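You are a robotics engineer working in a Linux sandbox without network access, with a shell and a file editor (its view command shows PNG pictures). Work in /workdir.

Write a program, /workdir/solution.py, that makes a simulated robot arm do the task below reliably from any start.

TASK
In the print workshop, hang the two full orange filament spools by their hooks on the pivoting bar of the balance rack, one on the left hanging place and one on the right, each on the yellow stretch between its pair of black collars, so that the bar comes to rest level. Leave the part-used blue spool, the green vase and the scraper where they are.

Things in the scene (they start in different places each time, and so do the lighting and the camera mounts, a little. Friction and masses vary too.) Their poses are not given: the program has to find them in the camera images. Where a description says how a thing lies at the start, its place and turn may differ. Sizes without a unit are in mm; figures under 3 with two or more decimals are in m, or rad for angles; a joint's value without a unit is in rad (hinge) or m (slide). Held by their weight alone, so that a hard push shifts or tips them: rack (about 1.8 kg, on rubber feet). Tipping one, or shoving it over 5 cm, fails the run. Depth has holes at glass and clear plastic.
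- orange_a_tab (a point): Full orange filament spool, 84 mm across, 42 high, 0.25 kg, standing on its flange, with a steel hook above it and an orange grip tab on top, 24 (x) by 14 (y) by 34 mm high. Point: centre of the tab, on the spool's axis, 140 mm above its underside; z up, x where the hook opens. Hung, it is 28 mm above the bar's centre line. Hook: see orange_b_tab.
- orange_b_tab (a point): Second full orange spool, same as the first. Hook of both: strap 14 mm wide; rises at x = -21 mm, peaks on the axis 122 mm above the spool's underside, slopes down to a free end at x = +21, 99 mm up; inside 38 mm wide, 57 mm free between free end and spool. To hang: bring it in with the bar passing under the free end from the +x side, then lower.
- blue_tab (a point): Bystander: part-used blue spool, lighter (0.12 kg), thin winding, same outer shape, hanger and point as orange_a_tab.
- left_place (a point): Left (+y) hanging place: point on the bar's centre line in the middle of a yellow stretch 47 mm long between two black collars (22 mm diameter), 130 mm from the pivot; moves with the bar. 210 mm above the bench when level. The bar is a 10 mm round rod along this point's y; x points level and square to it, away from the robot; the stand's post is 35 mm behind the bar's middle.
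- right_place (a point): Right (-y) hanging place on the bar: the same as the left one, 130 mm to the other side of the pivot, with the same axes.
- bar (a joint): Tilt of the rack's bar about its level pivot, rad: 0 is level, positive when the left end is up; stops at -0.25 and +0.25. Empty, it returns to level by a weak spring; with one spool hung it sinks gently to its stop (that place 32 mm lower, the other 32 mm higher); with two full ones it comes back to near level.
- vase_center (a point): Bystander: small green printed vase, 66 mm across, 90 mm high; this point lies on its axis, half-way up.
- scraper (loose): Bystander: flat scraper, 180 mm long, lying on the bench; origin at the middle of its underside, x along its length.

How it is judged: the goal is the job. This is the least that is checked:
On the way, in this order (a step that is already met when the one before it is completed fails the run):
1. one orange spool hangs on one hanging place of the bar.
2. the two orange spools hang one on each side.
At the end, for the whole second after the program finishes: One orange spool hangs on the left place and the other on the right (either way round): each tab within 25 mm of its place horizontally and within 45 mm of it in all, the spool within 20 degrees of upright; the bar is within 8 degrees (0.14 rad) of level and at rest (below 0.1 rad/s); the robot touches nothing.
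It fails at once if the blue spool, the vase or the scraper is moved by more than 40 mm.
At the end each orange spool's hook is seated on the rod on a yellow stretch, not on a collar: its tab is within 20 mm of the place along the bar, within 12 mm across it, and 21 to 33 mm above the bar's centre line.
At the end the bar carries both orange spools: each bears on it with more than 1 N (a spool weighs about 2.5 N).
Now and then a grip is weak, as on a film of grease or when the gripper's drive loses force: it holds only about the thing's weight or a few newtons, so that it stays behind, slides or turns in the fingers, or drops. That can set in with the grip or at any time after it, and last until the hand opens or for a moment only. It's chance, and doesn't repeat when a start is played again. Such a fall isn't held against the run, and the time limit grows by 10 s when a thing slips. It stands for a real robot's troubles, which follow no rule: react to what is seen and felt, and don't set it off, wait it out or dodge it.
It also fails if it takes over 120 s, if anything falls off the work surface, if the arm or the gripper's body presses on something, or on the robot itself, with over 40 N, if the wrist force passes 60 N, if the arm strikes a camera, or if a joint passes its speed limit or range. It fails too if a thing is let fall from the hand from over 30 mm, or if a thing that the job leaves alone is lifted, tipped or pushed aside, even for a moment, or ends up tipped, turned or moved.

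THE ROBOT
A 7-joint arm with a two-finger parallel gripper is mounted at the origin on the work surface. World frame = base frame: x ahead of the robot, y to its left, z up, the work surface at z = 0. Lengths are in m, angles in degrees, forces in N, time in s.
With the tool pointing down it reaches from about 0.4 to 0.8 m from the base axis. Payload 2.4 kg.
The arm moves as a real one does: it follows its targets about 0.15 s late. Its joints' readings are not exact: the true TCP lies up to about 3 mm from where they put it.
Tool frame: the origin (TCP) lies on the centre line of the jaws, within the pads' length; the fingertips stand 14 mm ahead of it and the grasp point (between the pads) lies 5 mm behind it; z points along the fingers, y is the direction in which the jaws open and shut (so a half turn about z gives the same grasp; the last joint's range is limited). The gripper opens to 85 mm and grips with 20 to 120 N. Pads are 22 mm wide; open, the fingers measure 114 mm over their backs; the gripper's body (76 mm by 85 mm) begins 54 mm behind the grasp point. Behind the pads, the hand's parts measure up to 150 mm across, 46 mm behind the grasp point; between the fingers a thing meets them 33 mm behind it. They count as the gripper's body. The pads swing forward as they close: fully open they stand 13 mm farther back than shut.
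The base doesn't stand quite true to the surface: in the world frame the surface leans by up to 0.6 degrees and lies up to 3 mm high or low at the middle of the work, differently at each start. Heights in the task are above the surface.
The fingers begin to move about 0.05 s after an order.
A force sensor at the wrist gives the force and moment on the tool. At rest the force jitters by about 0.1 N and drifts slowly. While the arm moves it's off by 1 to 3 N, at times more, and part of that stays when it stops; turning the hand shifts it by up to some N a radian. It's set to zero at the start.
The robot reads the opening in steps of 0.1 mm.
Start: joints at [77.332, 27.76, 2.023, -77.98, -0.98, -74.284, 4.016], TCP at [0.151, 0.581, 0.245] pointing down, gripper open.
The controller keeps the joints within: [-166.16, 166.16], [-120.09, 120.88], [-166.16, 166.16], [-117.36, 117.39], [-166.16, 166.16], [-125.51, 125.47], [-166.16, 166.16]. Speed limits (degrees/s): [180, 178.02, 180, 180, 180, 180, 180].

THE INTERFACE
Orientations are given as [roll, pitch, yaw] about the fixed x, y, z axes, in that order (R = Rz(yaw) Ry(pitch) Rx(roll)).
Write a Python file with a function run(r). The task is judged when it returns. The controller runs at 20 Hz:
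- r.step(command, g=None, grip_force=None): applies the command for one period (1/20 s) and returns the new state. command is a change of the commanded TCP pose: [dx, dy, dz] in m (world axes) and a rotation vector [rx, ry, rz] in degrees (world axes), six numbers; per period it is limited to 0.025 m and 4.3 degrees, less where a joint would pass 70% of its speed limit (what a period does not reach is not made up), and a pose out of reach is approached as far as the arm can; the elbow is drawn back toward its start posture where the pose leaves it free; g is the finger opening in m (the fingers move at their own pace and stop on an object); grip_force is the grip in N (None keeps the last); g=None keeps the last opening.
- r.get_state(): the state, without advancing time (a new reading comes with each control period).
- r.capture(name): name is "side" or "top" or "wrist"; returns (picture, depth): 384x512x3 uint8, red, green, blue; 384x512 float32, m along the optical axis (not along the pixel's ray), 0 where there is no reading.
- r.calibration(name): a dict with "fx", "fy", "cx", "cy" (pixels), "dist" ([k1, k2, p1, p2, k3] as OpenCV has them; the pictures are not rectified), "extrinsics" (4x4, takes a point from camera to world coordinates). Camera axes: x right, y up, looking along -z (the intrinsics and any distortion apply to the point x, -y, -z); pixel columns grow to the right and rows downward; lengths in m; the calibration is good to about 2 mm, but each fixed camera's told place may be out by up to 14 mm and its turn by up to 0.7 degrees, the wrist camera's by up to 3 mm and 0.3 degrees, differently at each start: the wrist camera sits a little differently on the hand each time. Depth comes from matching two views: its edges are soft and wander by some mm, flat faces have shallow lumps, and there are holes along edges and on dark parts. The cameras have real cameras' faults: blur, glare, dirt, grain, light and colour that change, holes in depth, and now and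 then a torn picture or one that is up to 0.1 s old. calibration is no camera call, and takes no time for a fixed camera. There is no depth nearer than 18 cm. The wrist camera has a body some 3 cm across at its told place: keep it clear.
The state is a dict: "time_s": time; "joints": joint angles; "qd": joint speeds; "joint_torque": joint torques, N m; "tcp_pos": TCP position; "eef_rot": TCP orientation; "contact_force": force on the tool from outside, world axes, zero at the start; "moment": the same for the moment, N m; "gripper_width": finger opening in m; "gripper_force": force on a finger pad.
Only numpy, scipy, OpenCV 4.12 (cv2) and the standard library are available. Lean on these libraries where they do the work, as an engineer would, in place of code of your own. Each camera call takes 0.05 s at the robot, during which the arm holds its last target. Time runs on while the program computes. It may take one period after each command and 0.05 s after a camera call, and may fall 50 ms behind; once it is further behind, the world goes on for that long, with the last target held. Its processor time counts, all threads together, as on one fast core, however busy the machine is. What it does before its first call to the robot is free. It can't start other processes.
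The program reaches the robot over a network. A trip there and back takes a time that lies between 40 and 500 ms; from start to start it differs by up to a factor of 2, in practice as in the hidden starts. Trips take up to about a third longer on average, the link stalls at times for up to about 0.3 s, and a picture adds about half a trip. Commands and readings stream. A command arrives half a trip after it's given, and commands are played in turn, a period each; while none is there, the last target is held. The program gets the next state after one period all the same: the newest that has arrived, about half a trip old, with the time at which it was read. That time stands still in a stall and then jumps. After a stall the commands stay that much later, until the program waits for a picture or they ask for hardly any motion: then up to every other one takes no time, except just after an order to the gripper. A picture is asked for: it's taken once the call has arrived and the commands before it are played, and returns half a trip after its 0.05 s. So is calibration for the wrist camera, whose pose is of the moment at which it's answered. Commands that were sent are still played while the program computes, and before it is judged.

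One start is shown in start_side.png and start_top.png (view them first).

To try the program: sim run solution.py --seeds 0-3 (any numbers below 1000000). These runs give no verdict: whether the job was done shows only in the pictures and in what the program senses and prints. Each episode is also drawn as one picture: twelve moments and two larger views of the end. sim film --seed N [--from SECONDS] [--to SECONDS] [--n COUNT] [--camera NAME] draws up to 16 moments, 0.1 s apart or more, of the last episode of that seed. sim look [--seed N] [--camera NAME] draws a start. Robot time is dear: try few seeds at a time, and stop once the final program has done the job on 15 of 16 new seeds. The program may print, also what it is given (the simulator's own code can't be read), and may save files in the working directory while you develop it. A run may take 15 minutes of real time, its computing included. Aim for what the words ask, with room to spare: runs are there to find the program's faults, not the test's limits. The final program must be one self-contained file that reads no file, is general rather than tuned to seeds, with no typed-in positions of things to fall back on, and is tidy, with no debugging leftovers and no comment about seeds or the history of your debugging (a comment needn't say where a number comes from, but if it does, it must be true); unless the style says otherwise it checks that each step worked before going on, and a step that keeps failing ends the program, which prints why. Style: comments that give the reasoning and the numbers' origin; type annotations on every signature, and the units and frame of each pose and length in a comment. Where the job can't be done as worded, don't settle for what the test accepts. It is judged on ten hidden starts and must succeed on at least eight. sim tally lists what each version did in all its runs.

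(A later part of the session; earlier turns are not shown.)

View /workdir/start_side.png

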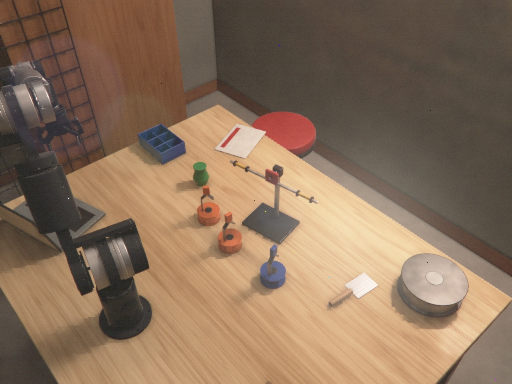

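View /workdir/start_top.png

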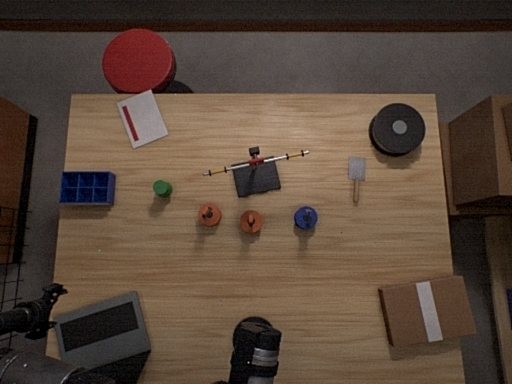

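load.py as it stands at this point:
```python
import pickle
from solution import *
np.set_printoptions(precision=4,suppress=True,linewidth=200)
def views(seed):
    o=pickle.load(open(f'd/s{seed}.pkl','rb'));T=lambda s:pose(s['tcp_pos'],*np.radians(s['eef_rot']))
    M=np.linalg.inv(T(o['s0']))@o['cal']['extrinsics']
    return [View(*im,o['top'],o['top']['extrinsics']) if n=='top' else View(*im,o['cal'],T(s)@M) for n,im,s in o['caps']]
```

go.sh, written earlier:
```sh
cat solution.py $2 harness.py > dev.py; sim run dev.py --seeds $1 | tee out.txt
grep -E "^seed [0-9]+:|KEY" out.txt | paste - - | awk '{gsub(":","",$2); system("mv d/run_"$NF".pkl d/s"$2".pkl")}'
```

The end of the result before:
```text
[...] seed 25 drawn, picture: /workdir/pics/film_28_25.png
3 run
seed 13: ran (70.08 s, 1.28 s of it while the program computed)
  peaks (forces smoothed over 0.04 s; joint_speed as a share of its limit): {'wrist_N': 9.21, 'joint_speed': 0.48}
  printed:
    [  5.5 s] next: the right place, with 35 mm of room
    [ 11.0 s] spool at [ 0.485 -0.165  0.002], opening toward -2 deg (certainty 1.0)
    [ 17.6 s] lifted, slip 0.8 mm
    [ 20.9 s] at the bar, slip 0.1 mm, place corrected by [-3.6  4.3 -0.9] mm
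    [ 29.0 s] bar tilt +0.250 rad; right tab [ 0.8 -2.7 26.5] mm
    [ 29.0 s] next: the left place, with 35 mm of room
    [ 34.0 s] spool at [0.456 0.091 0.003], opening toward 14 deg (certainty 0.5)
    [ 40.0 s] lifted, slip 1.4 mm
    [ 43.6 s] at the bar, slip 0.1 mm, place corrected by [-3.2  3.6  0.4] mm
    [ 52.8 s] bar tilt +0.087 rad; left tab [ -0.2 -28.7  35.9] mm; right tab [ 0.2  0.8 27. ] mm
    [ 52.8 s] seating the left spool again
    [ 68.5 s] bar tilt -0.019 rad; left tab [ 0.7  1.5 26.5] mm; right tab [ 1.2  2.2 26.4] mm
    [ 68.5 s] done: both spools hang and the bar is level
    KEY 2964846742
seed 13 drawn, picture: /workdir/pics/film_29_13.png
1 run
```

```bash
cd /workdir; cat inj_tip.py > inj_sw.py; cat >> inj_sw.py <<'E'
_pr=plan_righting; _n=[0]
def plan_righting(*a):
    _n[0]+=1
    return None if _n[0]==7 else _pr(*a)
E
bash go.sh 25 inj_sw.py; wc -l solution.py; awk 'length>110' solution.py | wc -l; sed -n 1,75p solution.py; sed -n '/^class Job/,$p' solution.py | head -150
```

```text
seed 25: ran (75.57 s, 1.23 s of it while the program computed)
  peaks (forces smoothed over 0.04 s; joint_speed as a share of its limit): {'wrist_N': 13.59, 'joint_speed': 0.48}
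  printed:
    [  5.9 s] next: the right place, with 142 mm of room
    [ 11.3 s] spool at [0.474 0.043 0.001], opening toward -153 deg (certainty 0.8)
    [ 16.8 s] trouble: the spool slipped out of the fingers
    [ 21.3 s] next: the right place, with 152 mm of room
    [ 25.9 s] spool at [0.473 0.044 0.001], opening toward -153 deg (certainty 0.8)
    [ 31.9 s] lifted, slip 0.7 mm
    [ 36.9 s] at the bar, slip 0.1 mm, place corrected by [-1.6 -3.5 -0.4] mm
    [ 45.0 s] bar tilt +0.250 rad; right tab [ 0.5 10.2 26.5] mm
    [ 45.0 s] next: the left place, with 169 mm of room
    [ 51.8 s] spool at [0.342 0.338 0.001], opening toward -136 deg (certainty 0.6)
    [ 58.4 s] lifted, slip 1.2 mm
    [ 64.2 s] at the bar, slip 0.1 mm, place corrected by [2.3 0.6 0.1] mm
    [ 74.0 s] bar tilt +0.017 rad; left tab [ 0.8  9.2 26.7] mm; right tab [ 1.4 14.  26.6] mm
    [ 74.0 s] done: both spools hang and the bar is level
    KEY 1992859907
seed 25 drawn, picture: /workdir/pics/film_30_25.png
1 run
1210 solution.py
0
"""Hang the two orange filament spools on the balance rack so that its bar ends level.

Plan: the top camera finds things roughly, the wrist camera measures them. A spool is gripped by
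its tab, carried round the other things and stopped just short of the bar, where one picture shows
both the held spool and the yellow stretch, so camera and arm errors cancel. The hook is then
slid over the rod and lowered along the arc that the place follows. After every attempt the rack
is inspected, and the next action is chosen from what is seen.

Units: m, rad, N, s, unless a name ends in _DEG. A pose is a 4x4 matrix, in the world (base) frame
unless stated. Other frames:
  tool:  origin at the TCP, z along the fingers, jaws along y, wrist camera on the +x side;
  spool: origin in the middle of the underside, z up, x where the hook opens;
  rack:  origin at the middle of the level rod, y along it (left), x away from the robot;
  bar:   the rack frame, tilted about the pivot with the rod.
"""
from __future__ import annotations

from dataclasses import dataclass, replace
from itertools import islice, product
from typing import Any, Optional

import cv2
import numpy as np
from scipy import ndimage, sparse
from scipy.optimize import least_squares
from scipy.sparse.csgraph import dijkstra
from scipy.spatial import KDTree
from scipy.spatial.transform import Rotation

Array = np.ndarray

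# Spool, from the task's description (m, spool frame).
FLANGE_RADIUS = 0.042
FLANGE_TOP = 0.042
RISER_X = -0.021
TAB_CENTRE = 0.140
TAB_TOP = 0.157
TAB_LENGTH = 0.024          # along x
TAB_WIDTH = 0.014           # along y
SEAT_Z = 0.112              # rod's centre line when hung: 28 mm under the tab's centre
ENTRY_Z = 0.076             # rod on its way in: 16 mm spare to the free end and to the flange
SPOOL_WEIGHT = 2.5          # N
HUB_RADIUS = 0.014          # black centre of the flange, measured in wrist pictures

# Rack (m, rack frame), from the task's description ...
BAR_HEIGHT = 0.210          # above the bench
PLACE_Y = 0.130
STRETCH_HALF = 0.0235
ROD_RADIUS = 0.005
COLLAR_RADIUS = 0.011
POST_X = 0.035
TILT_STOP = 0.25            # rad
# ... and measured in wrist depth pictures.
PIVOT_Z = 0.022
ROD_HALF = 0.180
BASE_HALF = (0.065, 0.085)
BASE_TOP = 0.014            # above the bench

# Arm (m), fitted to joint and TCP readings. The span is the shoulder-to-wrist distance between
# the elbow's limit (0.443) and the straight arm (0.847), less a little at each end.
SHOULDER_Z = 0.268
WRIST_TO_TCP = 0.300
ARM_SPAN = (0.447, 0.842)
MAX_TURN = np.radians(150)  # hand against the arm's heading; the last joint stops at 166 degrees

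# Choices.
PERIOD = 0.05
TRAVEL_Z = 0.31             # TCP height at which the fingertips clear the rack's top by 40 mm
OVERVIEW_Z = 0.40           # TCP height from which the whole bar fits in the wrist picture
LOW_LIFT = 0.022            # clears the rack's base, and is still a harmless fall
GRIP_FORCE = 60.0
JAW_SPARE = 0.024           # opening beyond the tab's size: 12 mm a side for errors of 5 mm or so
STAND_OFF = 0.050           # spool's axis to rod before the hook goes in (the hook reaches 23 mm)
MIN_CLEARANCE = 0.006       # no planned pose comes nearer than this to a thing
GOOD_CLEARANCE = 0.020      # more than this earns a plan nothing
class Job:
    """What is known of the scene, and the steps of the job."""

    def __init__(self, arm: Arm) -> None:
        self.arm = arm
        self.home = arm.tool                      # from here the arm hides nothing from the top camera
        self.bench = np.zeros(3)                  # its plane (see fit_plane; world)
        self.rack = Rack(np.eye(4))
        self.rack_known = False                   # False once the hand may have changed the bar's load
        self.bystanders: dict[str, Array] = {}    # foot points (world) by colour
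        self.standing: list[Array] = []           # foot points (world) of the waiting orange spools
        self.hung: dict[int, Array] = {}          # tab centres (world) by side
        self.last_seen = np.zeros(3)              # where the spool being worked on was last (world)
        self.hold = np.eye(4)                     # the held spool's pose, tool frame

    def log(self, message: str) -> None:
        """Print a line of progress."""
        print(f"[{self.arm.state['time_s']:5.1f} s] {message}")

    # ---- looking

    def survey(self) -> None:
        """Find everything roughly with the top camera, and the rack exactly with the wrist camera."""
        top = self.arm.look_top()
        found = {name: find_discs(top, name, (0.55, 0), 0.5, count)
                 for name, count in (("orange", 2), ("blue", 1), ("green", 1))}
        if sum(map(len, found.values())) < 4:
            raise Failure("the top camera does not show three spools and the vase")
        rough = find_pivot(top)
        view = self.arm.look_from(rough[:2] + (0.025, 0), OVERVIEW_Z)
        self.bench, self.rack, self.rack_known = view.bench()[0], find_rack(view), True
        # The top camera's error, up to 30 mm, is nearly the same shift all over the bench. The pivot
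        # gives it to about 12 mm, and any standing thing that both cameras see to about 4 mm.
        error = find_pivot(view) - rough
        errors = [seen - foot for name, feet in found.items() for foot in feet
                  for seen in find_again(view, name, self.on_bench(foot + error))]
        error = np.median(errors or [error], axis=0)
        self.bystanders = {name: self.on_bench(found[name][0] + error) for name in ("blue", "green")}
        self.standing = [self.on_bench(foot + error) for foot in found["orange"]]
        self.refine(view)

    def on_bench(self, point: Array) -> Array:
        """The point of the bench under a point (world)."""
        return np.r_[point[:2], plane_z(self.bench, point)]

    def refine(self, view: View) -> None:
        """Correct the places of the standing things that a wrist picture shows."""
        self.bystanders = {name: (find_again(view, name, foot) or [foot])[0]
                           for name, foot in self.bystanders.items()}
        self.standing = [(find_again(view, "orange", foot) or [foot])[0] for foot in self.standing]

    def measure_spool(self, foot: Array) -> tuple[Array, View]:
        """Pose (world), up to a half turn, of the orange spool near a point, and the picture used."""
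        x, y, _ = transform(np.linalg.inv(self.rack.frame), foot)
        under_bar = abs(x) < 0.04 and abs(y) < ROD_HALF + 0.02   # then look past the rod
        station = transform(self.rack.frame, (x + under_bar * np.copysign(0.09, x), y, 0))
        view = self.arm.look_from(station, TRAVEL_Z)
        self.refine(view)
        found = find_discs(view, "orange", foot, 0.05)
        if not found:
            raise Failure("no orange spool stands where one was expected")
        spool = fit_flange(view, pose(found[0]))
        if lean(spool) < 0.06:   # within the fit's error and the bench's slope
            spool = pose(spool[:3, 3])
        return spool @ pose(yaw=fit_hook_axis(view, spool)), view

    def find_opening(self, spool: Array) -> Array:
        """The spool's pose (world), or that turned half round, whichever has x where the hook opens.

        From above the hook's two ends look alike. From an angle, the near end either shows the
        riser or lets the camera see through.
        """
        options = [spool, spool @ pose(yaw=np.pi)]
        # The hand is turned square to the hook, as the picture is widest and free of fingers that way.
        yaw = heading(min((grasp.tool(spool) for grasp in HANGING_GRASPS), key=turn_needed))
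        stations = sorted((transform(option, (0.15, 0, 0)) for option in options),
                          key=lambda point: abs(np.linalg.norm(point) - 0.50))   # mid-reach first
        vote = 0.0
        for station in stations:
            view = self.arm.look_from(station, TRAVEL_Z, yaw)
            vote += riser_evidence(view, options[0]) - riser_evidence(view, options[1])
            if abs(vote) > 0.4:
                spool = options[0 if vote > 0 else 1]
                self.log(f"spool at {spool[:3, 3].round(3)}, opening toward "
                         f"{np.degrees(heading(spool)):.0f} deg (certainty {abs(vote):.1f})")
                return spool
        raise Failure("cannot tell which way the hook opens")

    def inspect(self) -> None:
        """Measure the bar's tilt and what hangs on it, once the bar has stopped moving."""
        over = transform(self.rack.frame, (0.025, 0, 0))
        view = self.arm.look_from(over, OVERVIEW_Z, heading(self.rack.frame))
        self.rack = fit_bar(view, self.rack, whole=True)
        tilts = [self.rack.tilt]
        # It is at rest on its stop, or when three pictures, a second or so in all, agree.
        while abs(tilts[-1]) < TILT_STOP - 0.02 and (len(tilts) < 3 or np.ptp(tilts[-3:]) > 0.01):
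            if len(tilts) > 15:
                raise Failure("the bar does not come to rest")
            view = self.arm.look()
            self.rack = fit_bar(view, self.rack, whole=True)
            tilts.append(self.rack.tilt)
        self.hung, self.rack_known = find_hung_tabs(view, self.rack), True
        self.log(f"bar tilt {self.rack.tilt:+.3f} rad" + "".join(
            f"; {SIDE_NAMES[side]} tab {(self.tab_offset(side) * 1000).round(1)} mm" for side in self.hung))

    def tab_offset(self, side: int) -> Array:
        """A hung spool's tab from its place (m, bar frame): across, outward along the rod, and above."""
        x, y, z = transform(np.linalg.inv(self.rack.bar), self.hung[side])
        return np.array([x, side * y - PLACE_Y, z])

    def seated(self, side: int) -> bool:
        """Whether that side's hook sits on the rod between the collars."""
        # The strap has 17 mm of play each way, and on a tilted rod it leans a few mm more.
        # On a collar the tab would stand 6 mm or more above its 28 mm.
        across, along, above = self.tab_offset(side)
        return abs(across) < 0.010 and abs(along) < 0.020 + 0.02 * abs(self.rack.tilt) and above < 0.0325

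    def recover_spool(self) -> None:
        """Find the spool that is neither on the bar nor known to stand, and see that it stands."""
        near = self.last_seen
        view = self.arm.look_from(near[:2] + (0.05, 0), OVERVIEW_Z)
        if find_lying_spool(view) is None and not self.strangers(view, near, 0.25):
            self.arm.travel(at_height(self.home, TRAVEL_Z))
            near = (self.strangers(self.arm.look_top(), (0.55, 0), 0.5) or [near])[0]
            view = self.arm.look_from(near[:2] + (0.05, 0), OVERVIEW_Z)
        self.refine(view)
        lying, found = find_lying_spool(view), self.strangers(view, near, 0.25)
        if lying is not None:
            self.stand_up(lying)
        elif found:
            self.standing.append(found[0])
        else:
            raise Failure("the lost spool is nowhere in view")

    def strangers(self, view: View, centre: Any, half: float) -> list[Array]:
        """Foot points (world) of orange spools within half (m) of a point, other than the known one."""
        return [foot for foot in find_discs(view, "orange", centre, half, 2)
                if all(np.linalg.norm(foot - known) > 0.06 for known in self.standing)]

    # ---- choosing

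    def obstacles(self) -> Array:
        """Spheres round everything except the spool being worked on."""
        feet = [*self.standing, self.bystanders["blue"],
                *(tab - (0, 0, TAB_CENTRE) for tab in self.hung.values())]
        return np.vstack([rack_obstacle(self.rack), vase_obstacle(self.bystanders["green"]),
                          *map(spool_obstacle, feet)])

    def place_room(self, rack: Rack, side: int, last_tilt: float, others: list[Array]) -> float:
        """Least gap (m) from a spool being hung on a side to the bystanders and spools at others (world)."""
```

```bash
cd /workdir; grep -nE "^(def|class) |^    def " solution.py | awk -F'[ (:]+' '{print $3}' | sort | uniq -d; sed -n '/def place_room/,$p' solution.py; bash go.sh 25 inj_sw.py
```

```text
__init__
tool
    def place_room(self, rack: Rack, side: int, last_tilt: float, others: list[Array]) -> float:
        """Least gap (m) from a spool being hung on a side to the bystanders and spools at others (world)."""
        things = np.vstack([vase_obstacle(self.bystanders["green"]),
                            *map(spool_obstacle, [self.bystanders["blue"], *others])])
        y = side * PLACE_Y
        poses = [rack.spool_at(y, ENTRY_Z, short) for short in np.linspace(0, STAND_OFF, 4)]
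        poses += [replace(rack, tilt=tilt).spool_at(y, SEAT_Z) for tilt in (rack.tilt, last_tilt)]
        return min(clearance(things, HANGING_GRASPS[0].tool(spool), TAB_LENGTH, spool)[0] for spool in poses)

    def choose(self) -> tuple[int, int]:
        """Which standing spool (its index) to take next, and to which side."""
        plans = []
        for index, side in product(range(len(self.standing)), {LEFT, RIGHT} - set(self.hung)):
            others = self.standing[:index] + self.standing[index + 1:]
            if self.hung:
                room = self.place_room(self.rack, side, 0.0, others)
            else:   # the first spool sinks to the stop, which lifts the other place out of harm's way
                sunk = replace(self.rack, tilt=-side * TILT_STOP)
                room = min(self.place_room(self.rack, side, sunk.tilt, others),
                           self.place_room(sunk, -side, 0.0, []))
            place, opposite = transform(self.rack.bar, [(0, side * PLACE_Y, 0), (0, -side * PLACE_Y, 0)])
            # A spool left standing near the first one's place would be hard to get at later.
            crowding = sum(max(0.0, 0.17 - np.linalg.norm((foot - place)[:2])) for foot in others)
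            distance = (np.linalg.norm(self.standing[index] - place)
                        + sum(np.linalg.norm(foot - opposite) for foot in others))
            # Room comes first, then crowding, then the length of the way.
            plans.append((100 * min(room, GOOD_CLEARANCE) - 5 * crowding - distance, room, index, side))
        _, room, index, side = max(plans)
        self.log(f"next: the {SIDE_NAMES[side]} place, with {room * 1000:.0f} mm of room")
        if room < 0.001:
            raise Failure("a spool would touch a bystander at its place")
        return index, side

    def hanging_grasp(self, spool: Array) -> Optional[Grasp]:
        """The better hanging grasp for a standing spool (world pose); None if neither has room."""
        obstacles = self.obstacles()
        # A rising flange cannot hit what stands beside it, so only higher things count for the lift.
        higher = obstacles[obstacles[:, 2] > spool[2, 3] + 0.06]
        lift = sweep((0, 0, BAR_HEIGHT + PLACE_Y * abs(self.rack.tilt) - ENTRY_Z))
        usable = [grasp for grasp in HANGING_GRASPS
                  if min(grasp.room(spool, obstacles),
                         clearance(higher, grasp.tool(spool), grasp.width, spool, lift).min())
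                  > 1.5 * MIN_CLEARANCE]
        return min(usable, key=lambda grasp: turn_needed(grasp.tool(spool)), default=None)

    # ---- handling

    def grip(self, spool: Array, grasp: Grasp) -> float:
        """Close the hand on the tab of a spool (world pose); returns the empty hand's force in z (N)."""
        high, before, tool = grasp.approach(spool)
        self.arm.open(grasp.opening, wait=False)
        self.arm.travel(high, settle=False)
        self.arm.move([before], CARRY, settle=False)
        self.arm.move([tool], 1.5 * SLOW)
        unloaded = self.arm.state["contact_force"][2]
        self.arm.close()
        self.hold = np.linalg.inv(tool) @ spool
        return unloaded

    def let_go(self) -> None:
        """Open the hand, no wider than need be, and draw it back along the fingers, then up."""
        self.arm.open(min(0.085, self.arm.state["gripper_width"] + JAW_SPARE))
        back = self.arm.target @ pose((0, 0, -0.045))
        self.arm.move([back], 2 * SLOW, settle=False)
        self.arm.move([at_height(back, max(TRAVEL_Z, back[2, 3]))], FAST, settle=False)

    def move_spool(self, poses: list[Array], speed: float, settle: bool = True) -> None:
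        """Move the held spool through poses (world) at a speed (m/s)."""
        self.arm.move([spool @ np.linalg.inv(self.hold) for spool in poses], speed, settle)

    def check_hold(self, view: View) -> float:
        """Measure how the spool sits in the hand; returns how far (m) it has slipped since last time."""
        seen = np.linalg.inv(self.arm.tool) @ fit_flange(view, self.arm.tool @ self.hold)
        change, self.hold = np.linalg.inv(self.hold) @ seen, seen
        # Sideways it differs by the camera's error anyway, so only sliding and turning count.
        return float(abs(change[2, 3]) + FLANGE_RADIUS * lean(change))

    def carry(self, goals: Array, turn: float = 0.0, clutter: Array = np.zeros((0, 3))) -> None:
        """Carry the held spool level to one of goals (m, 2; world), turning it (rad) on the way."""
        tool, spool = self.arm.target, self.arm.target @ self.hold
        avoid = np.vstack([*self.bystanders.values(), *self.standing, self.rack.frame[:3, 3], clutter])
        shifts = route(self.obstacles(), avoid, tool, spool, self.arm.state["gripper_width"], goals)
        self.move_spool([pose(spool[:3, 3] + shift, yaw=turn * (k + 1) / len(shifts))
                         @ moved(spool, -spool[:3, 3]) for k, shift in enumerate(shifts)], CARRY)

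    def set_down(self, ground: float) -> None:
        """Lower the held spool to 1 mm over the ground (world height, m) and let go."""
        spool = self.arm.target @ self.hold
        gap = spool[2, 3] - FLANGE_RADIUS * np.sin(lean(spool)) - ground - 0.001
        self.arm.move([moved(self.arm.target, (0, 0, -max(gap, 0)))], SLOW)
        self.last_seen = spool[:3, 3]
        self.let_go()

    def fetch(self, spool: Array, view: View) -> None:
        """Bring a spool (world pose) that stands too near the bar into the open that the view shows."""
        obstacles = self.obstacles()
        lifted = pose(self.on_bench(spool[:3, 3]) + (0, 0, LOW_LIFT), yaw=heading(spool))
        rooms = {grasp: min(grasp.room(spool, obstacles), GOOD_CLEARANCE,
                            clearance(obstacles, grasp.tool(lifted), grasp.width)[0])
                 for grasp in FETCHING_GRASPS}
        # Lean and turn only as far as they buy room: 1 mm for each 10 degrees of lean.
        grasp = max(rooms, key=lambda g: rooms[g] - 0.006 * abs(g.pitch) - 0.001 * turn_needed(g.tool(spool)))
        self.log(f"fetching the spool at {spool[:3, 3].round(3)}, hand leaning "
                 f"{np.degrees(grasp.pitch):.0f} deg, with {rooms[grasp] * 1000:.0f} mm of room")
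        if rooms[grasp] < MIN_CLEARANCE:
            raise Failure("the hand has no room to grip the spool")
        clutter = find_clutter(view)
        clutter = clutter[np.linalg.norm((clutter - spool[:3, 3])[:, :2], axis=1) > 0.065]
        spots = self.free_spots(lifted, grasp, view, clutter)
        unloaded = self.grip(spool, grasp)
        self.move_spool([lifted], SLOW)
        # A leaning hand hides the flange from the camera, so the lift is checked by feel.
        if self.arm.weakened or unloaded - self.arm.state["contact_force"][2] < SPOOL_WEIGHT / 2:
            raise Failure("the spool did not come up with the hand")
        self.carry(spots, clutter=clutter)
        foot = self.on_bench((self.arm.target @ self.hold)[:3, 3])
        if self.arm.weakened:   # it may have slid down already, and must not be pressed on the bench
            self.let_go()
        else:
            self.set_down(foot[2])
        self.standing.append(foot)

    def stand_up(self, lying: Array) -> None:
        """Take a spool that lies at about a pose (world) by its tab and stand it on its flange."""
        obstacles = self.obstacles()
        swings = np.radians([0, 45, -45, 90, -90])
        for _ in range(2):
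            lying = find_lying_spool(self.arm.look_from(transform(lying, (0, 0, 0.1)), TRAVEL_Z))
            if lying is None:
                raise Failure("the fallen spool is no longer where it lay")
            self.log(f"the spool lies on its side at {lying[:3, 3].round(3)}")
            # With its tab toward the arm's base it is out of reach for that, so it is swung round first.
            helpful = [swing for swing in np.radians([45, -45, 90, -90, 135, -135]) if plan_righting(
                righting(lying, swing, 0)[-1], obstacles, RIGHTING_GRASPS, swings, np.pi / 2)]
            direct = plan_righting(lying, obstacles, RIGHTING_GRASPS, swings, np.pi / 2)
            plan = direct or plan_righting(lying, obstacles, SWINGING_GRASPS, np.array(helpful), 0)
            if plan is None:
                break
            grasp, poses = plan
            self.grip(lying, grasp)
            self.move_spool(poses, 2 * SLOW)
            lying, self.last_seen = poses[-1], poses[-1][:3, 3]
            if direct:
                self.let_go()
                self.standing.append(self.on_bench(self.last_seen))
                return
            self.set_down(self.on_bench(self.last_seen)[2])
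        raise Failure("the spool has fallen over where the hand cannot stand it up")

    def free_spots(self, spool: Array, grasp: Grasp, view: View, clutter: Array) -> Array:
        """Points (n, 2; world) in view where a spool held like this can be left, and taken for hanging."""
        obstacles = self.obstacles()
        high = obstacles[obstacles[:, 2] > 0.17]
        spots = level_grid(spool[:3, 3], 0.24, 0.02).reshape(-1, 3)
        # The knuckles reach 72 mm from the spool's axis, but only high up; the flange reaches 42 mm.
        spots = spots[(KDTree(high[:, :2]).query(spots[:, :2])[0] > 0.105)
                      & (KDTree(np.r_[obstacles[:, :2], clutter[:, :2]]).query(spots[:, :2])[0] > 0.07)
                      & reachable(HANGING_GRASPS[0].tool(spool), spots - spool[:3, 3] - (0, 0, 0.04))]
        spots = spots[np.argsort(np.linalg.norm(spots - spool[:3, 3], axis=1))]
        free = (spot[:2] for spot in spots if view.shows(self.on_bench(spot), 0.04)
                and grasp.room(moved(spool, self.on_bench(spot) - spool[:3, 3]), obstacles) > GOOD_CLEARANCE)
        nearest = np.array(list(islice(free, 40)))
        if not len(nearest):
            raise Failure("there is no free spot to set the spool down")
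        return nearest

    def hang(self, spool: Array, side: int, grasp: Grasp) -> None:
        """Take a standing spool (world pose) to a side of the bar and hang it there."""
        self.grip(spool, grasp)
        self.move_spool([pose(spool[:3, 3] + (0, 0, LOW_LIFT), yaw=heading(spool))], 1.5 * SLOW)
        slip = self.check_hold(self.arm.look())
        self.log(f"lifted, slip {slip * 1000:.1f} mm")
        if slip > 0.005 or self.arm.weakened:
            self.set_down(spool[2, 3])
            raise Failure("the grip was weak, so the spool was set down again")

        y = self.target_y(side)
        waiting = self.rack.spool_at(y, ENTRY_Z, STAND_OFF)
        self.move_spool([at_height(self.arm.target @ self.hold, waiting[2, 3])], CARRY, settle=False)
        self.carry(waiting[None, :2, 3], heading(grasp.tool(waiting)) - heading(self.arm.target))

        self.rack_known = False
        view = self.arm.look()
        slip = self.check_hold(view)
        rack = fit_bar(view, self.rack, whole=False)
        self.log(f"at the bar, slip {slip * 1000:.1f} mm, place corrected by "
                 f"{((rack.frame - self.rack.frame)[:3, 3] * 1000).round(1)} mm")
        self.move_spool([rack.spool_at(y, ENTRY_Z, STAND_OFF), rack.spool_at(y, ENTRY_Z)],
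                        1.5 * SLOW, settle=False)
        self.seat(rack, y)

    def target_y(self, side: int) -> float:
        """Where to hang on a side (m, bar frame): as far out as the other spool, to balance it.

        The first spool may slide to its outer collar; the 11 mm limit keeps this strap 5 mm off its own.
        """
        if -side not in self.hung:
            return side * PLACE_Y
        # On the lower end a tab reads further in than its hook sits: by 4.5 mm at the stop, as measured.
        outward = self.tab_offset(-side)[1] + 0.018 * side * self.rack.tilt
        return side * (PLACE_Y + float(np.clip(outward, -0.011, 0.011)))

    def seat(self, rack: Rack, y: float) -> None:
        """Lower the held spool's hook onto the rod at y (m, bar frame) and let go.

        The hand follows the place down, so that the hook is pressed home and nothing falls. Against a
        second spool it goes on until the bar is level. A first spool is let go half-way to the stop:
        then it cannot be forced onto the stop even if it has just slid 15 mm in the fingers.
        """
        side = int(np.sign(y))
        last_tilt = 0.0 if -side in self.hung else -side * TILT_STOP / 2
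        self.move_spool([replace(rack, tilt=tilt).spool_at(y, SEAT_Z)
                         for tilt in np.linspace(rack.tilt, last_tilt, 4)], SLOW)
        self.let_go()

    def rehang(self, side: int) -> None:
        """Lift a hanging spool off the rod and seat it again where it belongs."""
        self.log(f"seating the {SIDE_NAMES[side]} spool again")
        spool = pose(self.hung[side] - (0, 0, TAB_CENTRE), yaw=heading(self.rack.frame))
        y = self.target_y(side)
        self.rack_known = False
        self.grip(spool, min(HANGING_GRASPS, key=lambda grasp: turn_needed(grasp.tool(spool))))
        # Relieved of this spool, the bar follows it up: to level, or to the stop if one hangs opposite.
        rack = replace(self.rack, tilt=side * TILT_STOP if -side in self.hung else 0.0)
        clear = rack.spool_at(y, SEAT_Z - 0.022)   # high enough for the hook to pass over a collar
        self.move_spool([at_height(spool, clear[2, 3])], SLOW)
        self.arm.wait(0.5)
        self.move_spool([clear], SLOW, settle=False)
        self.seat(rack, y)

    def free_hand(self) -> None:
        """After a failed step, take a spool still in the hand back the way it came, and stand clear."""
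        if self.arm.holding:
            # It may have slid, so stop a little high: short of pressing it down, and a harmless fall.
            top = self.arm.trail[0][2, 3] + LOW_LIFT
            way_back = [tool for tool in self.arm.trail[::-1] if tool[2, 3] > top]
            try:
                self.arm.move(way_back or [self.arm.target], CARRY)
            except Failure:
                if self.arm.holding:
                    raise
        if self.arm.target[2, 3] < TRAVEL_Z - 0.005 or self.arm.state["gripper_width"] < 0.03:
            self.last_seen = self.arm.tool[:3, 3]
            self.let_go()

    # ---- the whole job

    def act(self) -> bool:
        """Do the next thing that the scene calls for; False if there is nothing left to do."""
        if not self.bystanders:
            self.survey()
        if not self.rack_known:
            self.inspect()
        if len(self.hung) + len(self.standing) < 2:
            self.recover_spool()
        askew = [side for side in self.hung if not self.seated(side)]
        if askew:
            self.rehang(askew[0])
        elif len(self.hung) < 2:
            index, side = self.choose()
            self.last_seen = self.standing.pop(index)
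            spool, view = self.measure_spool(self.last_seen)
            if self.hanging_grasp(spool) is None:
                self.fetch(spool, view)
            else:
                spool = self.find_opening(spool)
                self.hang(spool, side, self.hanging_grasp(spool))
        elif abs(self.rack.tilt) > 0.09:   # two thirds of the 0.14 rad that counts as level
            self.rehang(LEFT if self.rack.tilt > 0 else RIGHT)   # the high one hangs too far in
        else:
            return False
        return True

    def work(self) -> None:
        """Act until the job is seen to be done."""
        for _ in range(MAX_ATTEMPTS):
            try:
                if not self.act():
                    self.log("done: both spools hang and the bar is level")
                    return
            except Failure as failure:
                self.log(f"trouble: {failure}")
                self.free_hand()
        raise Failure(f"not done after {MAX_ATTEMPTS} attempts")


def run(r: Any) -> None:
    """Do the job with the robot r, or print why it cannot be done."""
    try:
        Job(Arm(r)).work()
    except Failure as failure:
        print(f"Stopped: {failure}")
seed 25: ran (107.55 s, 1.63 s of it while the program computed)
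  peaks (forces smoothed over 0.04 s; joint_speed as a share of its limit): {'wrist_N': 10.47, 'joint_speed': 0.67}
  printed:
    [  6.0 s] next: the right place, with 146 mm of room
    [ 11.3 s] spool at [0.475 0.044 0.001], opening toward -152 deg (certainty 0.7)
    [ 22.1 s] trouble: TEST tipped
    [ 29.4 s] the spool lies on its side at [0.48  0.066 0.043]
    [ 44.3 s] the spool lies on its side at [0.472 0.06  0.042]
    [ 56.1 s] next: the right place, with 146 mm of room
    [ 61.5 s] spool at [0.484 0.085 0.   ], opening toward -119 deg (certainty 0.9)
    [ 68.0 s] lifted, slip 1.2 mm
    [ 72.6 s] at the bar, slip 0.2 mm, place corrected by [-1.4 -3.5 -0.3] mm
    [ 80.3 s] bar tilt +0.251 rad; right tab [ 0.5 10.  26.5] mm
    [ 80.3 s] next: the left place, with 170 mm of room
    [ 85.8 s] spool at [0.342 0.337 0.001], opening toward -135 deg (certainty 0.8)
    [ 91.7 s] lifted, slip 0.8 mm
    [ 96.5 s] at the bar, slip 0.2 mm, place corrected by [ 0.3 -3.8 -0.5] mm
    [105.9 s] bar tilt +0.021 rad; left tab [ 0.9  7.6 27. ] mm; right tab [ 1.5 13.3 26.5] mm
    [105.9 s] done: both spools hang and the bar is level
    KEY 1992859907
seed 25 drawn, picture: /workdir/pics/film_31_25.png
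1 run
```

```bash
cd /workdir; python3 - <<'E'
s=open('solution.py').read()
def rep(a,b,n=1):
    global s
    assert s.count(a)==n,(a,s.count(a))
    s=s.replace(a,b)
def between(a,b,new):
    global s
    i=s.index(a);j=s.index(b,i) if b else len(s);s=s[:i]+new+s[j:]
rep('''            self.set_down(spool[2, 3])
            raise Failure("the grip was weak, so the spool was set down again")''','''            raise Failure("the grip is weak, so the spool must be gripped anew")''')
rep('''        view = self.arm.look()
        slip = self.check_hold(view)
        rack = fit_bar(view, self.rack, whole=False)
''','''        try:
            slip, rack = self.sight_place()
        except Failure:   # the picture may have been torn; a second one is cheaper than going back
            slip, rack = self.sight_place()
''')
rep('''    def target_y(''','''    def sight_place(self) -> tuple[float, Rack]:
        """From one picture at the bar, the held spool's slip (m) and the rack as seen from here."""
        view = self.arm.look()
        return self.check_hold(view), fit_bar(view, self.rack, whole=False)

    def target_y(''')
rep("by 4.5 mm at the stop, as measured","by about 4 mm at the stop, as measured")
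rep("0.018 * side * self.rack.tilt","0.016 * side * self.rack.tilt")
rep("# On the lower end a tab reads further in than its hook sits: by about 4 mm at the stop, as measured.","# On the lower end a tab reads further in than it will when level: by 4 mm or so, as measured.")
between("    def set_down(","    def fetch(",'''    def set_down(self) -> None:
        """Lower the spool, held just above the bench, to 1 mm over it and let go."""
        spool = self.arm.target @ self.hold
        self.last_seen = self.on_bench(spool[:3, 3])
        gap = spool[2, 3] - FLANGE_RADIUS * np.sin(lean(spool)) - self.last_seen[2] - 0.001
        if not self.arm.weakened:   # else it may have slid down already, and must not be pressed on
            self.arm.move([moved(self.arm.target, (0, 0, -max(gap, 0)))], SLOW)
        self.let_go()

''')
between('''        foot = self.on_bench((self.arm.target @ self.hold)[:3, 3])
        if self.arm.weakened''','''
    def stand_up''','''        self.set_down()
        self.standing.append(self.last_seen)
''')
rep("self.set_down(self.on_bench(self.last_seen)[2])","self.set_down()")
rep('''            # With its tab toward the arm's base it is out of reach for that, so it is swung round first.
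''','''            # If the arm cannot right it as it lies (tab toward the base, say), it is swung round first.
''')
rep('''        for _ in range(MAX_ATTEMPTS):''','''        trouble = "the spools will not hang level"
        for _ in range(MAX_ATTEMPTS):''')
rep('''                self.log(f"trouble: {failure}")
''','''                trouble = str(failure)
                self.log(f"trouble: {trouble}")
''')
rep('''{MAX_ATTEMPTS} attempts")''','''{MAX_ATTEMPTS} attempts: {trouble}")''')
rep("# Choices.\nPERIOD = 0.05","PERIOD = 0.05               # s, the controller's\n\n# Choices (m, world frame, unless stated).")
rep("GRIP_FORCE = 60.0","GRIP_FORCE = 60.0           # N; holds the spool firmly even when it sticks out sideways")
open('solution.py','w').write(s)
E
awk 'length>110' solution.py; sim run solution.py --seeds 100-103
```

```text
seed 100: ran (65.8 s, 1.2 s of it while the program computed)
  peaks (forces smoothed over 0.04 s; joint_speed as a share of its limit): {'wrist_N': 9.42, 'joint_speed': 0.45}
  printed:
    [  5.3 s] next: the left place, with 141 mm of room
    [  9.6 s] spool at [ 0.461 -0.016  0.   ], opening toward -78 deg (certainty 0.9)
    [ 15.3 s] lifted, slip 8.1 mm
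    [ 15.3 s] trouble: the grip is weak, so the spool must be gripped anew
    [ 19.5 s] next: the left place, with 141 mm of room
    [ 23.4 s] spool at [ 0.457 -0.016  0.   ], opening toward -79 deg (certainty 0.8)
    [ 29.1 s] lifted, slip 1.1 mm
    [ 33.2 s] at the bar, slip 0.1 mm, place corrected by [ 1.1 -1.3  0.1] mm
    [ 40.5 s] bar tilt -0.252 rad; left tab [ 1.   9.5 25.9] mm
    [ 40.5 s] next: the right place, with 320 mm of room
    [ 46.0 s] spool at [ 0.575 -0.243 -0.   ], opening toward -9 deg (certainty 0.9)
    [ 51.8 s] lifted, slip 0.6 mm
    [ 55.4 s] at the bar, slip 0.2 mm, place corrected by [ 1.2  4.9 -0.9] mm
    [ 64.3 s] bar tilt -0.036 rad; left tab [ 1.3 14.3 26.2] mm; right tab [ 0.4  2.6 26.8] mm
    [ 64.3 s] done: both spools hang and the bar is level
seed 101: ran (50.0 s, 1.01 s of it while the program computed)
  peaks (forces smoothed over 0.04 s; joint_speed as a share of its limit): {'wrist_N': 9.93, 'joint_speed': 0.47}
  printed:
    [  4.8 s] next: the left place, with 168 mm of room
    [  9.2 s] spool at [ 0.464  0.28  -0.003], opening toward 111 deg (certainty 0.9)
    [ 14.3 s] lifted, slip 1.0 mm
    [ 18.2 s] at the bar, slip 0.1 mm, place corrected by [ 1.1  3.9 -0.1] mm
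    [ 25.2 s] bar tilt -0.254 rad; left tab [ 0.4 10.3 26.5] mm
    [ 25.2 s] next: the right place, with 168 mm of room
    [ 32.1 s] spool at [ 0.456 -0.121 -0.002], opening toward -5 deg (certainty 1.1)
    [ 37.4 s] lifted, slip 0.9 mm
    [ 40.6 s] at the bar, slip 0.1 mm, place corrected by [-0.7  4.   0.4] mm
    [ 48.5 s] bar tilt -0.034 rad; left tab [ 0.4 14.8 26.1] mm; right tab [ 0.8  5.6 26.9] mm
    [ 48.5 s] done: both spools hang and the bar is level
seed 102: ran (93.72 s, 1.97 s of it while the program computed)
  peaks (forces smoothed over 0.04 s; joint_speed as a share of its limit): {'wrist_N': 12.8, 'joint_speed': 0.6}
  printed:
    [  5.0 s] next: the left place, with 19 mm of room
    [  7.2 s] fetching the spool at [ 0.586  0.092 -0.005], hand leaning 30 deg, with 20 mm of room
    [ 12.6 s] trouble: the spool did not come up with the hand
    [ 17.2 s] next: the left place, with 19 mm of room
    [ 19.0 s] fetching the spool at [ 0.586  0.092 -0.005], hand leaning 30 deg, with 20 mm of room
    [ 30.1 s] next: the left place, with 19 mm of room
    [ 36.5 s] spool at [ 0.405  0.125 -0.005], opening toward 22 deg (certainty 0.5)
    [ 42.1 s] lifted, slip 2.8 mm
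    [ 42.1 s] trouble: the grip is weak, so the spool must be gripped anew
    [ 46.9 s] next: the left place, with 19 mm of room
    [ 51.1 s] spool at [ 0.412  0.125 -0.005], opening toward 22 deg (certainty 0.4)
    [ 56.8 s] lifted, slip 0.6 mm
    [ 60.0 s] at the bar, slip 0.1 mm, place corrected by [-1.5  1.3 -0.1] mm
    [ 67.4 s] bar tilt -0.247 rad; left tab [ 1.3  9.2 27.2] mm
    [ 67.4 s] next: the right place, with 20 mm of room
    [ 71.9 s] spool at [ 0.565  0.212 -0.004], opening toward -59 deg (certainty 1.0)
    [ 77.7 s] lifted, slip 0.5 mm
    [ 83.4 s] at the bar, slip 0.1 mm, place corrected by [-1.9  1.1  0.5] mm
    [ 92.2 s] bar tilt -0.010 rad; left tab [ 0.6 13.1 26.8] mm; right tab [ 0.9  9.4 26.6] mm
    [ 92.2 s] done: both spools hang and the bar is level
seed 103: ran (64.87 s, 1.52 s of it while the program computed)
  peaks (forces smoothed over 0.04 s; joint_speed as a share of its limit): {'wrist_N': 6.41, 'joint_speed': 0.67}
  printed:
    [  5.1 s] next: the left place, with 200 mm of room
    [  7.4 s] fetching the spool at [ 0.51   0.054 -0.005], hand leaning -45 deg, with 20 mm of room
    [ 18.1 s] next: the left place, with 202 mm of room
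    [ 23.3 s] spool at [ 0.447  0.091 -0.005], opening toward -72 deg (certainty 0.9)
    [ 28.6 s] lifted, slip 0.2 mm
    [ 32.0 s] at the bar, slip 0.2 mm, place corrected by [3.1 0.3 0.8] mm
    [ 39.1 s] bar tilt -0.250 rad; left tab [ 1.  12.  27.1] mm
    [ 39.1 s] next: the right place, with 451 mm of room
    [ 45.7 s] spool at [ 0.401 -0.255 -0.006], opening toward 48 deg (certainty 1.4)
    [ 51.3 s] lifted, slip 0.6 mm
    [ 54.7 s] at the bar, slip 0.2 mm, place corrected by [-1.3  6.6  0.3] mm
    [ 63.4 s] bar tilt -0.022 rad; left tab [ 0.3 15.3 26.8] mm; right tab [-0.3  3.5 27.1] mm
    [ 63.4 s] done: both spools hang and the bar is level
seed 100 drawn, picture: /workdir/pics/film_35_100.png
seed 101 drawn, picture: /workdir/pics/film_35_101.png
seed 102 drawn, picture: /workdir/pics/film_35_102.png
seed 103 drawn, picture: /workdir/pics/film_35_103.png
4 run
```

View /workdir/pics/film_35_102.png

View /workdir/pics/film_35_103.png

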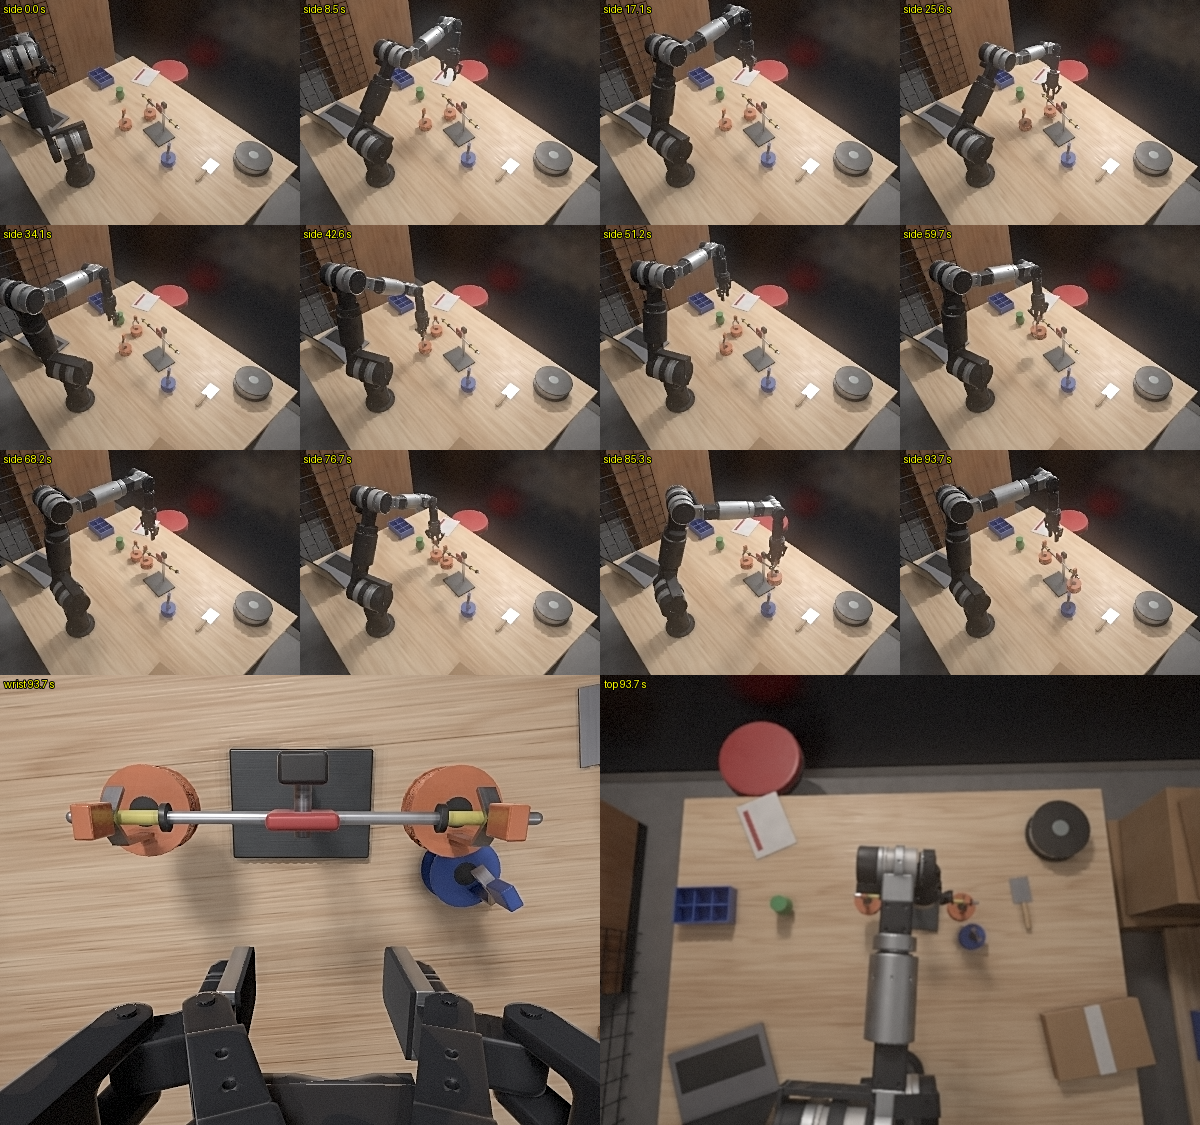

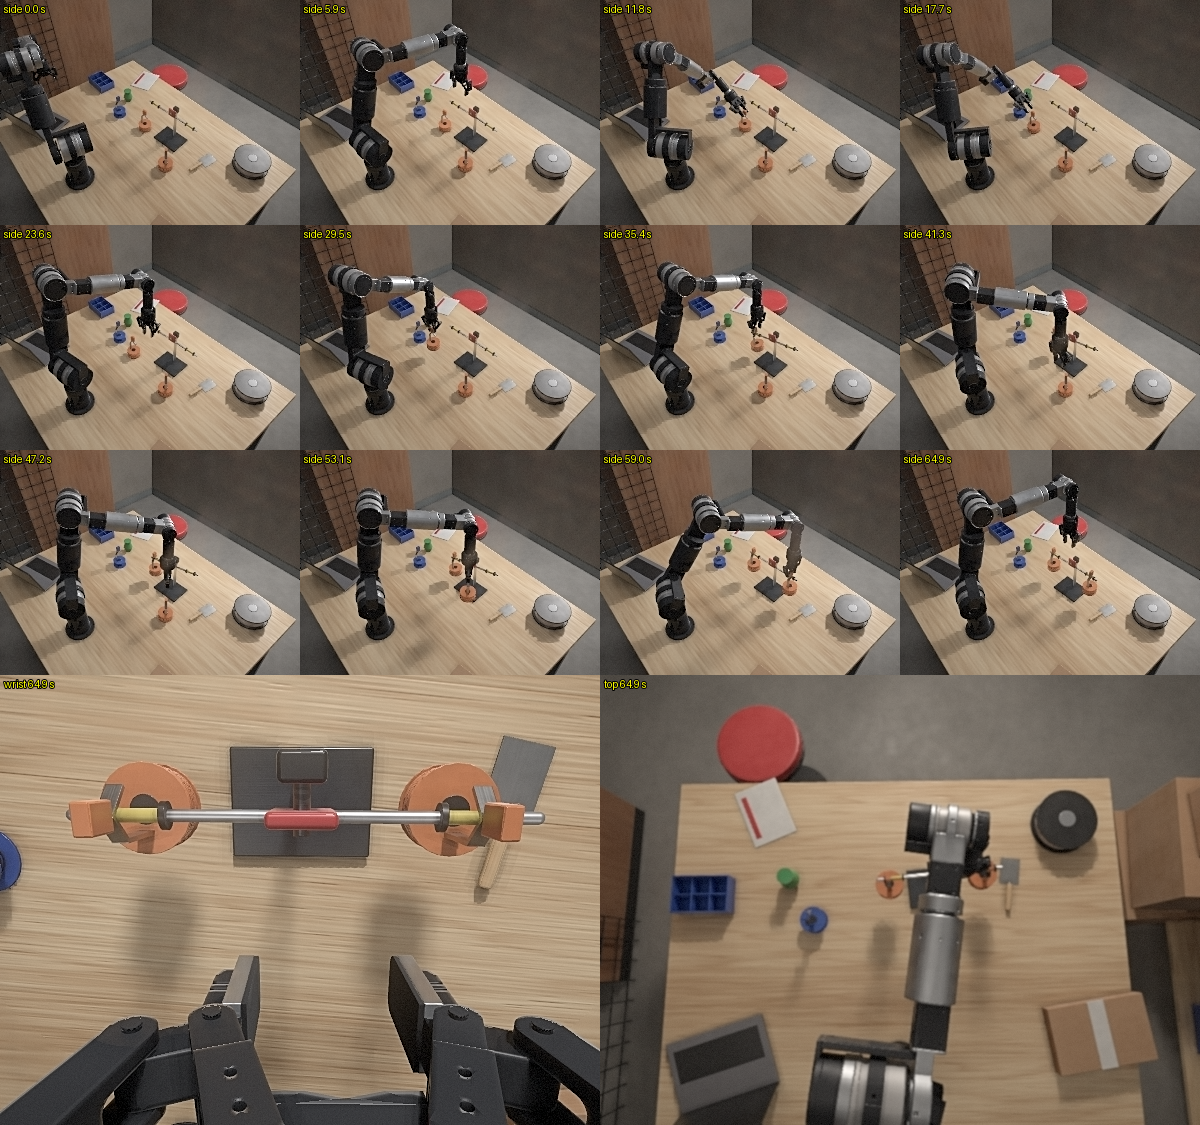

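```bash
cd /workdir; python3 - <<'E'
from load import *
for s in (1,2,3,13,16,21,25,27,30,36):
    V=views(s);rk=find_rack(V[1]);out=[]
    for v in V[2:]:
        if abs(v.camera[2,3]-.528)<.01 and np.linalg.norm(v.camera[:2,3]-transform(rk.frame,(.025,0,0))[:2])<.01:
            r=fit_bar(v,rk,True);out.append((r.tilt,transform(np.linalg.inv(rk.frame),r.frame[:3,3])*1000))
    a=[o for o in out if abs(o[0])>.2][0];b=out[-1]
    print(s,round(a[0],3),round(b[0],3),(a[1]-b[1]).round(1),'h',round(22+(a[1]-b[1])[1]/(a[0]-b[0]),1))
E
bash go.sh 103
```

```text
1 -0.252 -0.008 [ 0.3  0.9 -0. ] h 18.2
2 0.255 0.051 [ 0.2 -1.4 -0.6] h 15.0
3 -0.241 -0.014 [-0.   1.5 -0.2] h 15.6
13 0.25 -0.018 [ 0.  -2.  -0.2] h 14.7
16 -0.253 -0.041 [-0.1 -0.5 -0.2] h 24.3
21 -0.262 -0.011 [-0.  -0.5  0.1] h 24.1
25 0.251 0.021 [ 0.1 -0.5  0. ] h 20.0
27 0.25 0.032 [ 0.  -1.5  0.1] h 15.3
30 0.249 0.015 [-0.2  0.  -0.1] h 22.1
36 -0.253 -0.01 [-0.1  2.  -0.2] h 13.8
seed 103: ran (64.48 s, 1.52 s of it while the program computed)
  peaks (forces smoothed over 0.04 s; joint_speed as a share of its limit): {'wrist_N': 3.93, 'joint_speed': 0.62}
  printed:
    [  5.2 s] next: the right place, with 211 mm of room
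    [ 11.7 s] spool at [ 0.402 -0.256 -0.006], opening toward 49 deg (certainty 1.2)
    [ 17.2 s] lifted, slip 0.9 mm
    [ 20.5 s] at the bar, slip 0.1 mm, place corrected by [-1.4  5.6 -0. ] mm
    [ 27.8 s] bar tilt +0.250 rad; right tab [-0.2 11.4 26.9] mm
    [ 27.8 s] next: the left place, with 211 mm of room
    [ 29.7 s] fetching the spool at [ 0.51   0.052 -0.005], hand leaning -30 deg, with 19 mm of room
    [ 40.5 s] next: the left place, with 202 mm of room
    [ 45.1 s] spool at [ 0.446  0.091 -0.005], opening toward -70 deg (certainty 0.9)
    [ 50.7 s] lifted, slip 0.5 mm
    [ 54.3 s] at the bar, slip 5.0 mm, place corrected by [ 3.2 -1.2  0.9] mm
    [ 62.9 s] bar tilt +0.027 rad; left tab [ 0.6  7.1 26.9] mm; right tab [ 0.4 14.2 26.7] mm
    [ 62.9 s] done: both spools hang and the bar is level
    KEY 811674072
seed 103 drawn, picture: /workdir/pics/film_36_103.png
1 run
```

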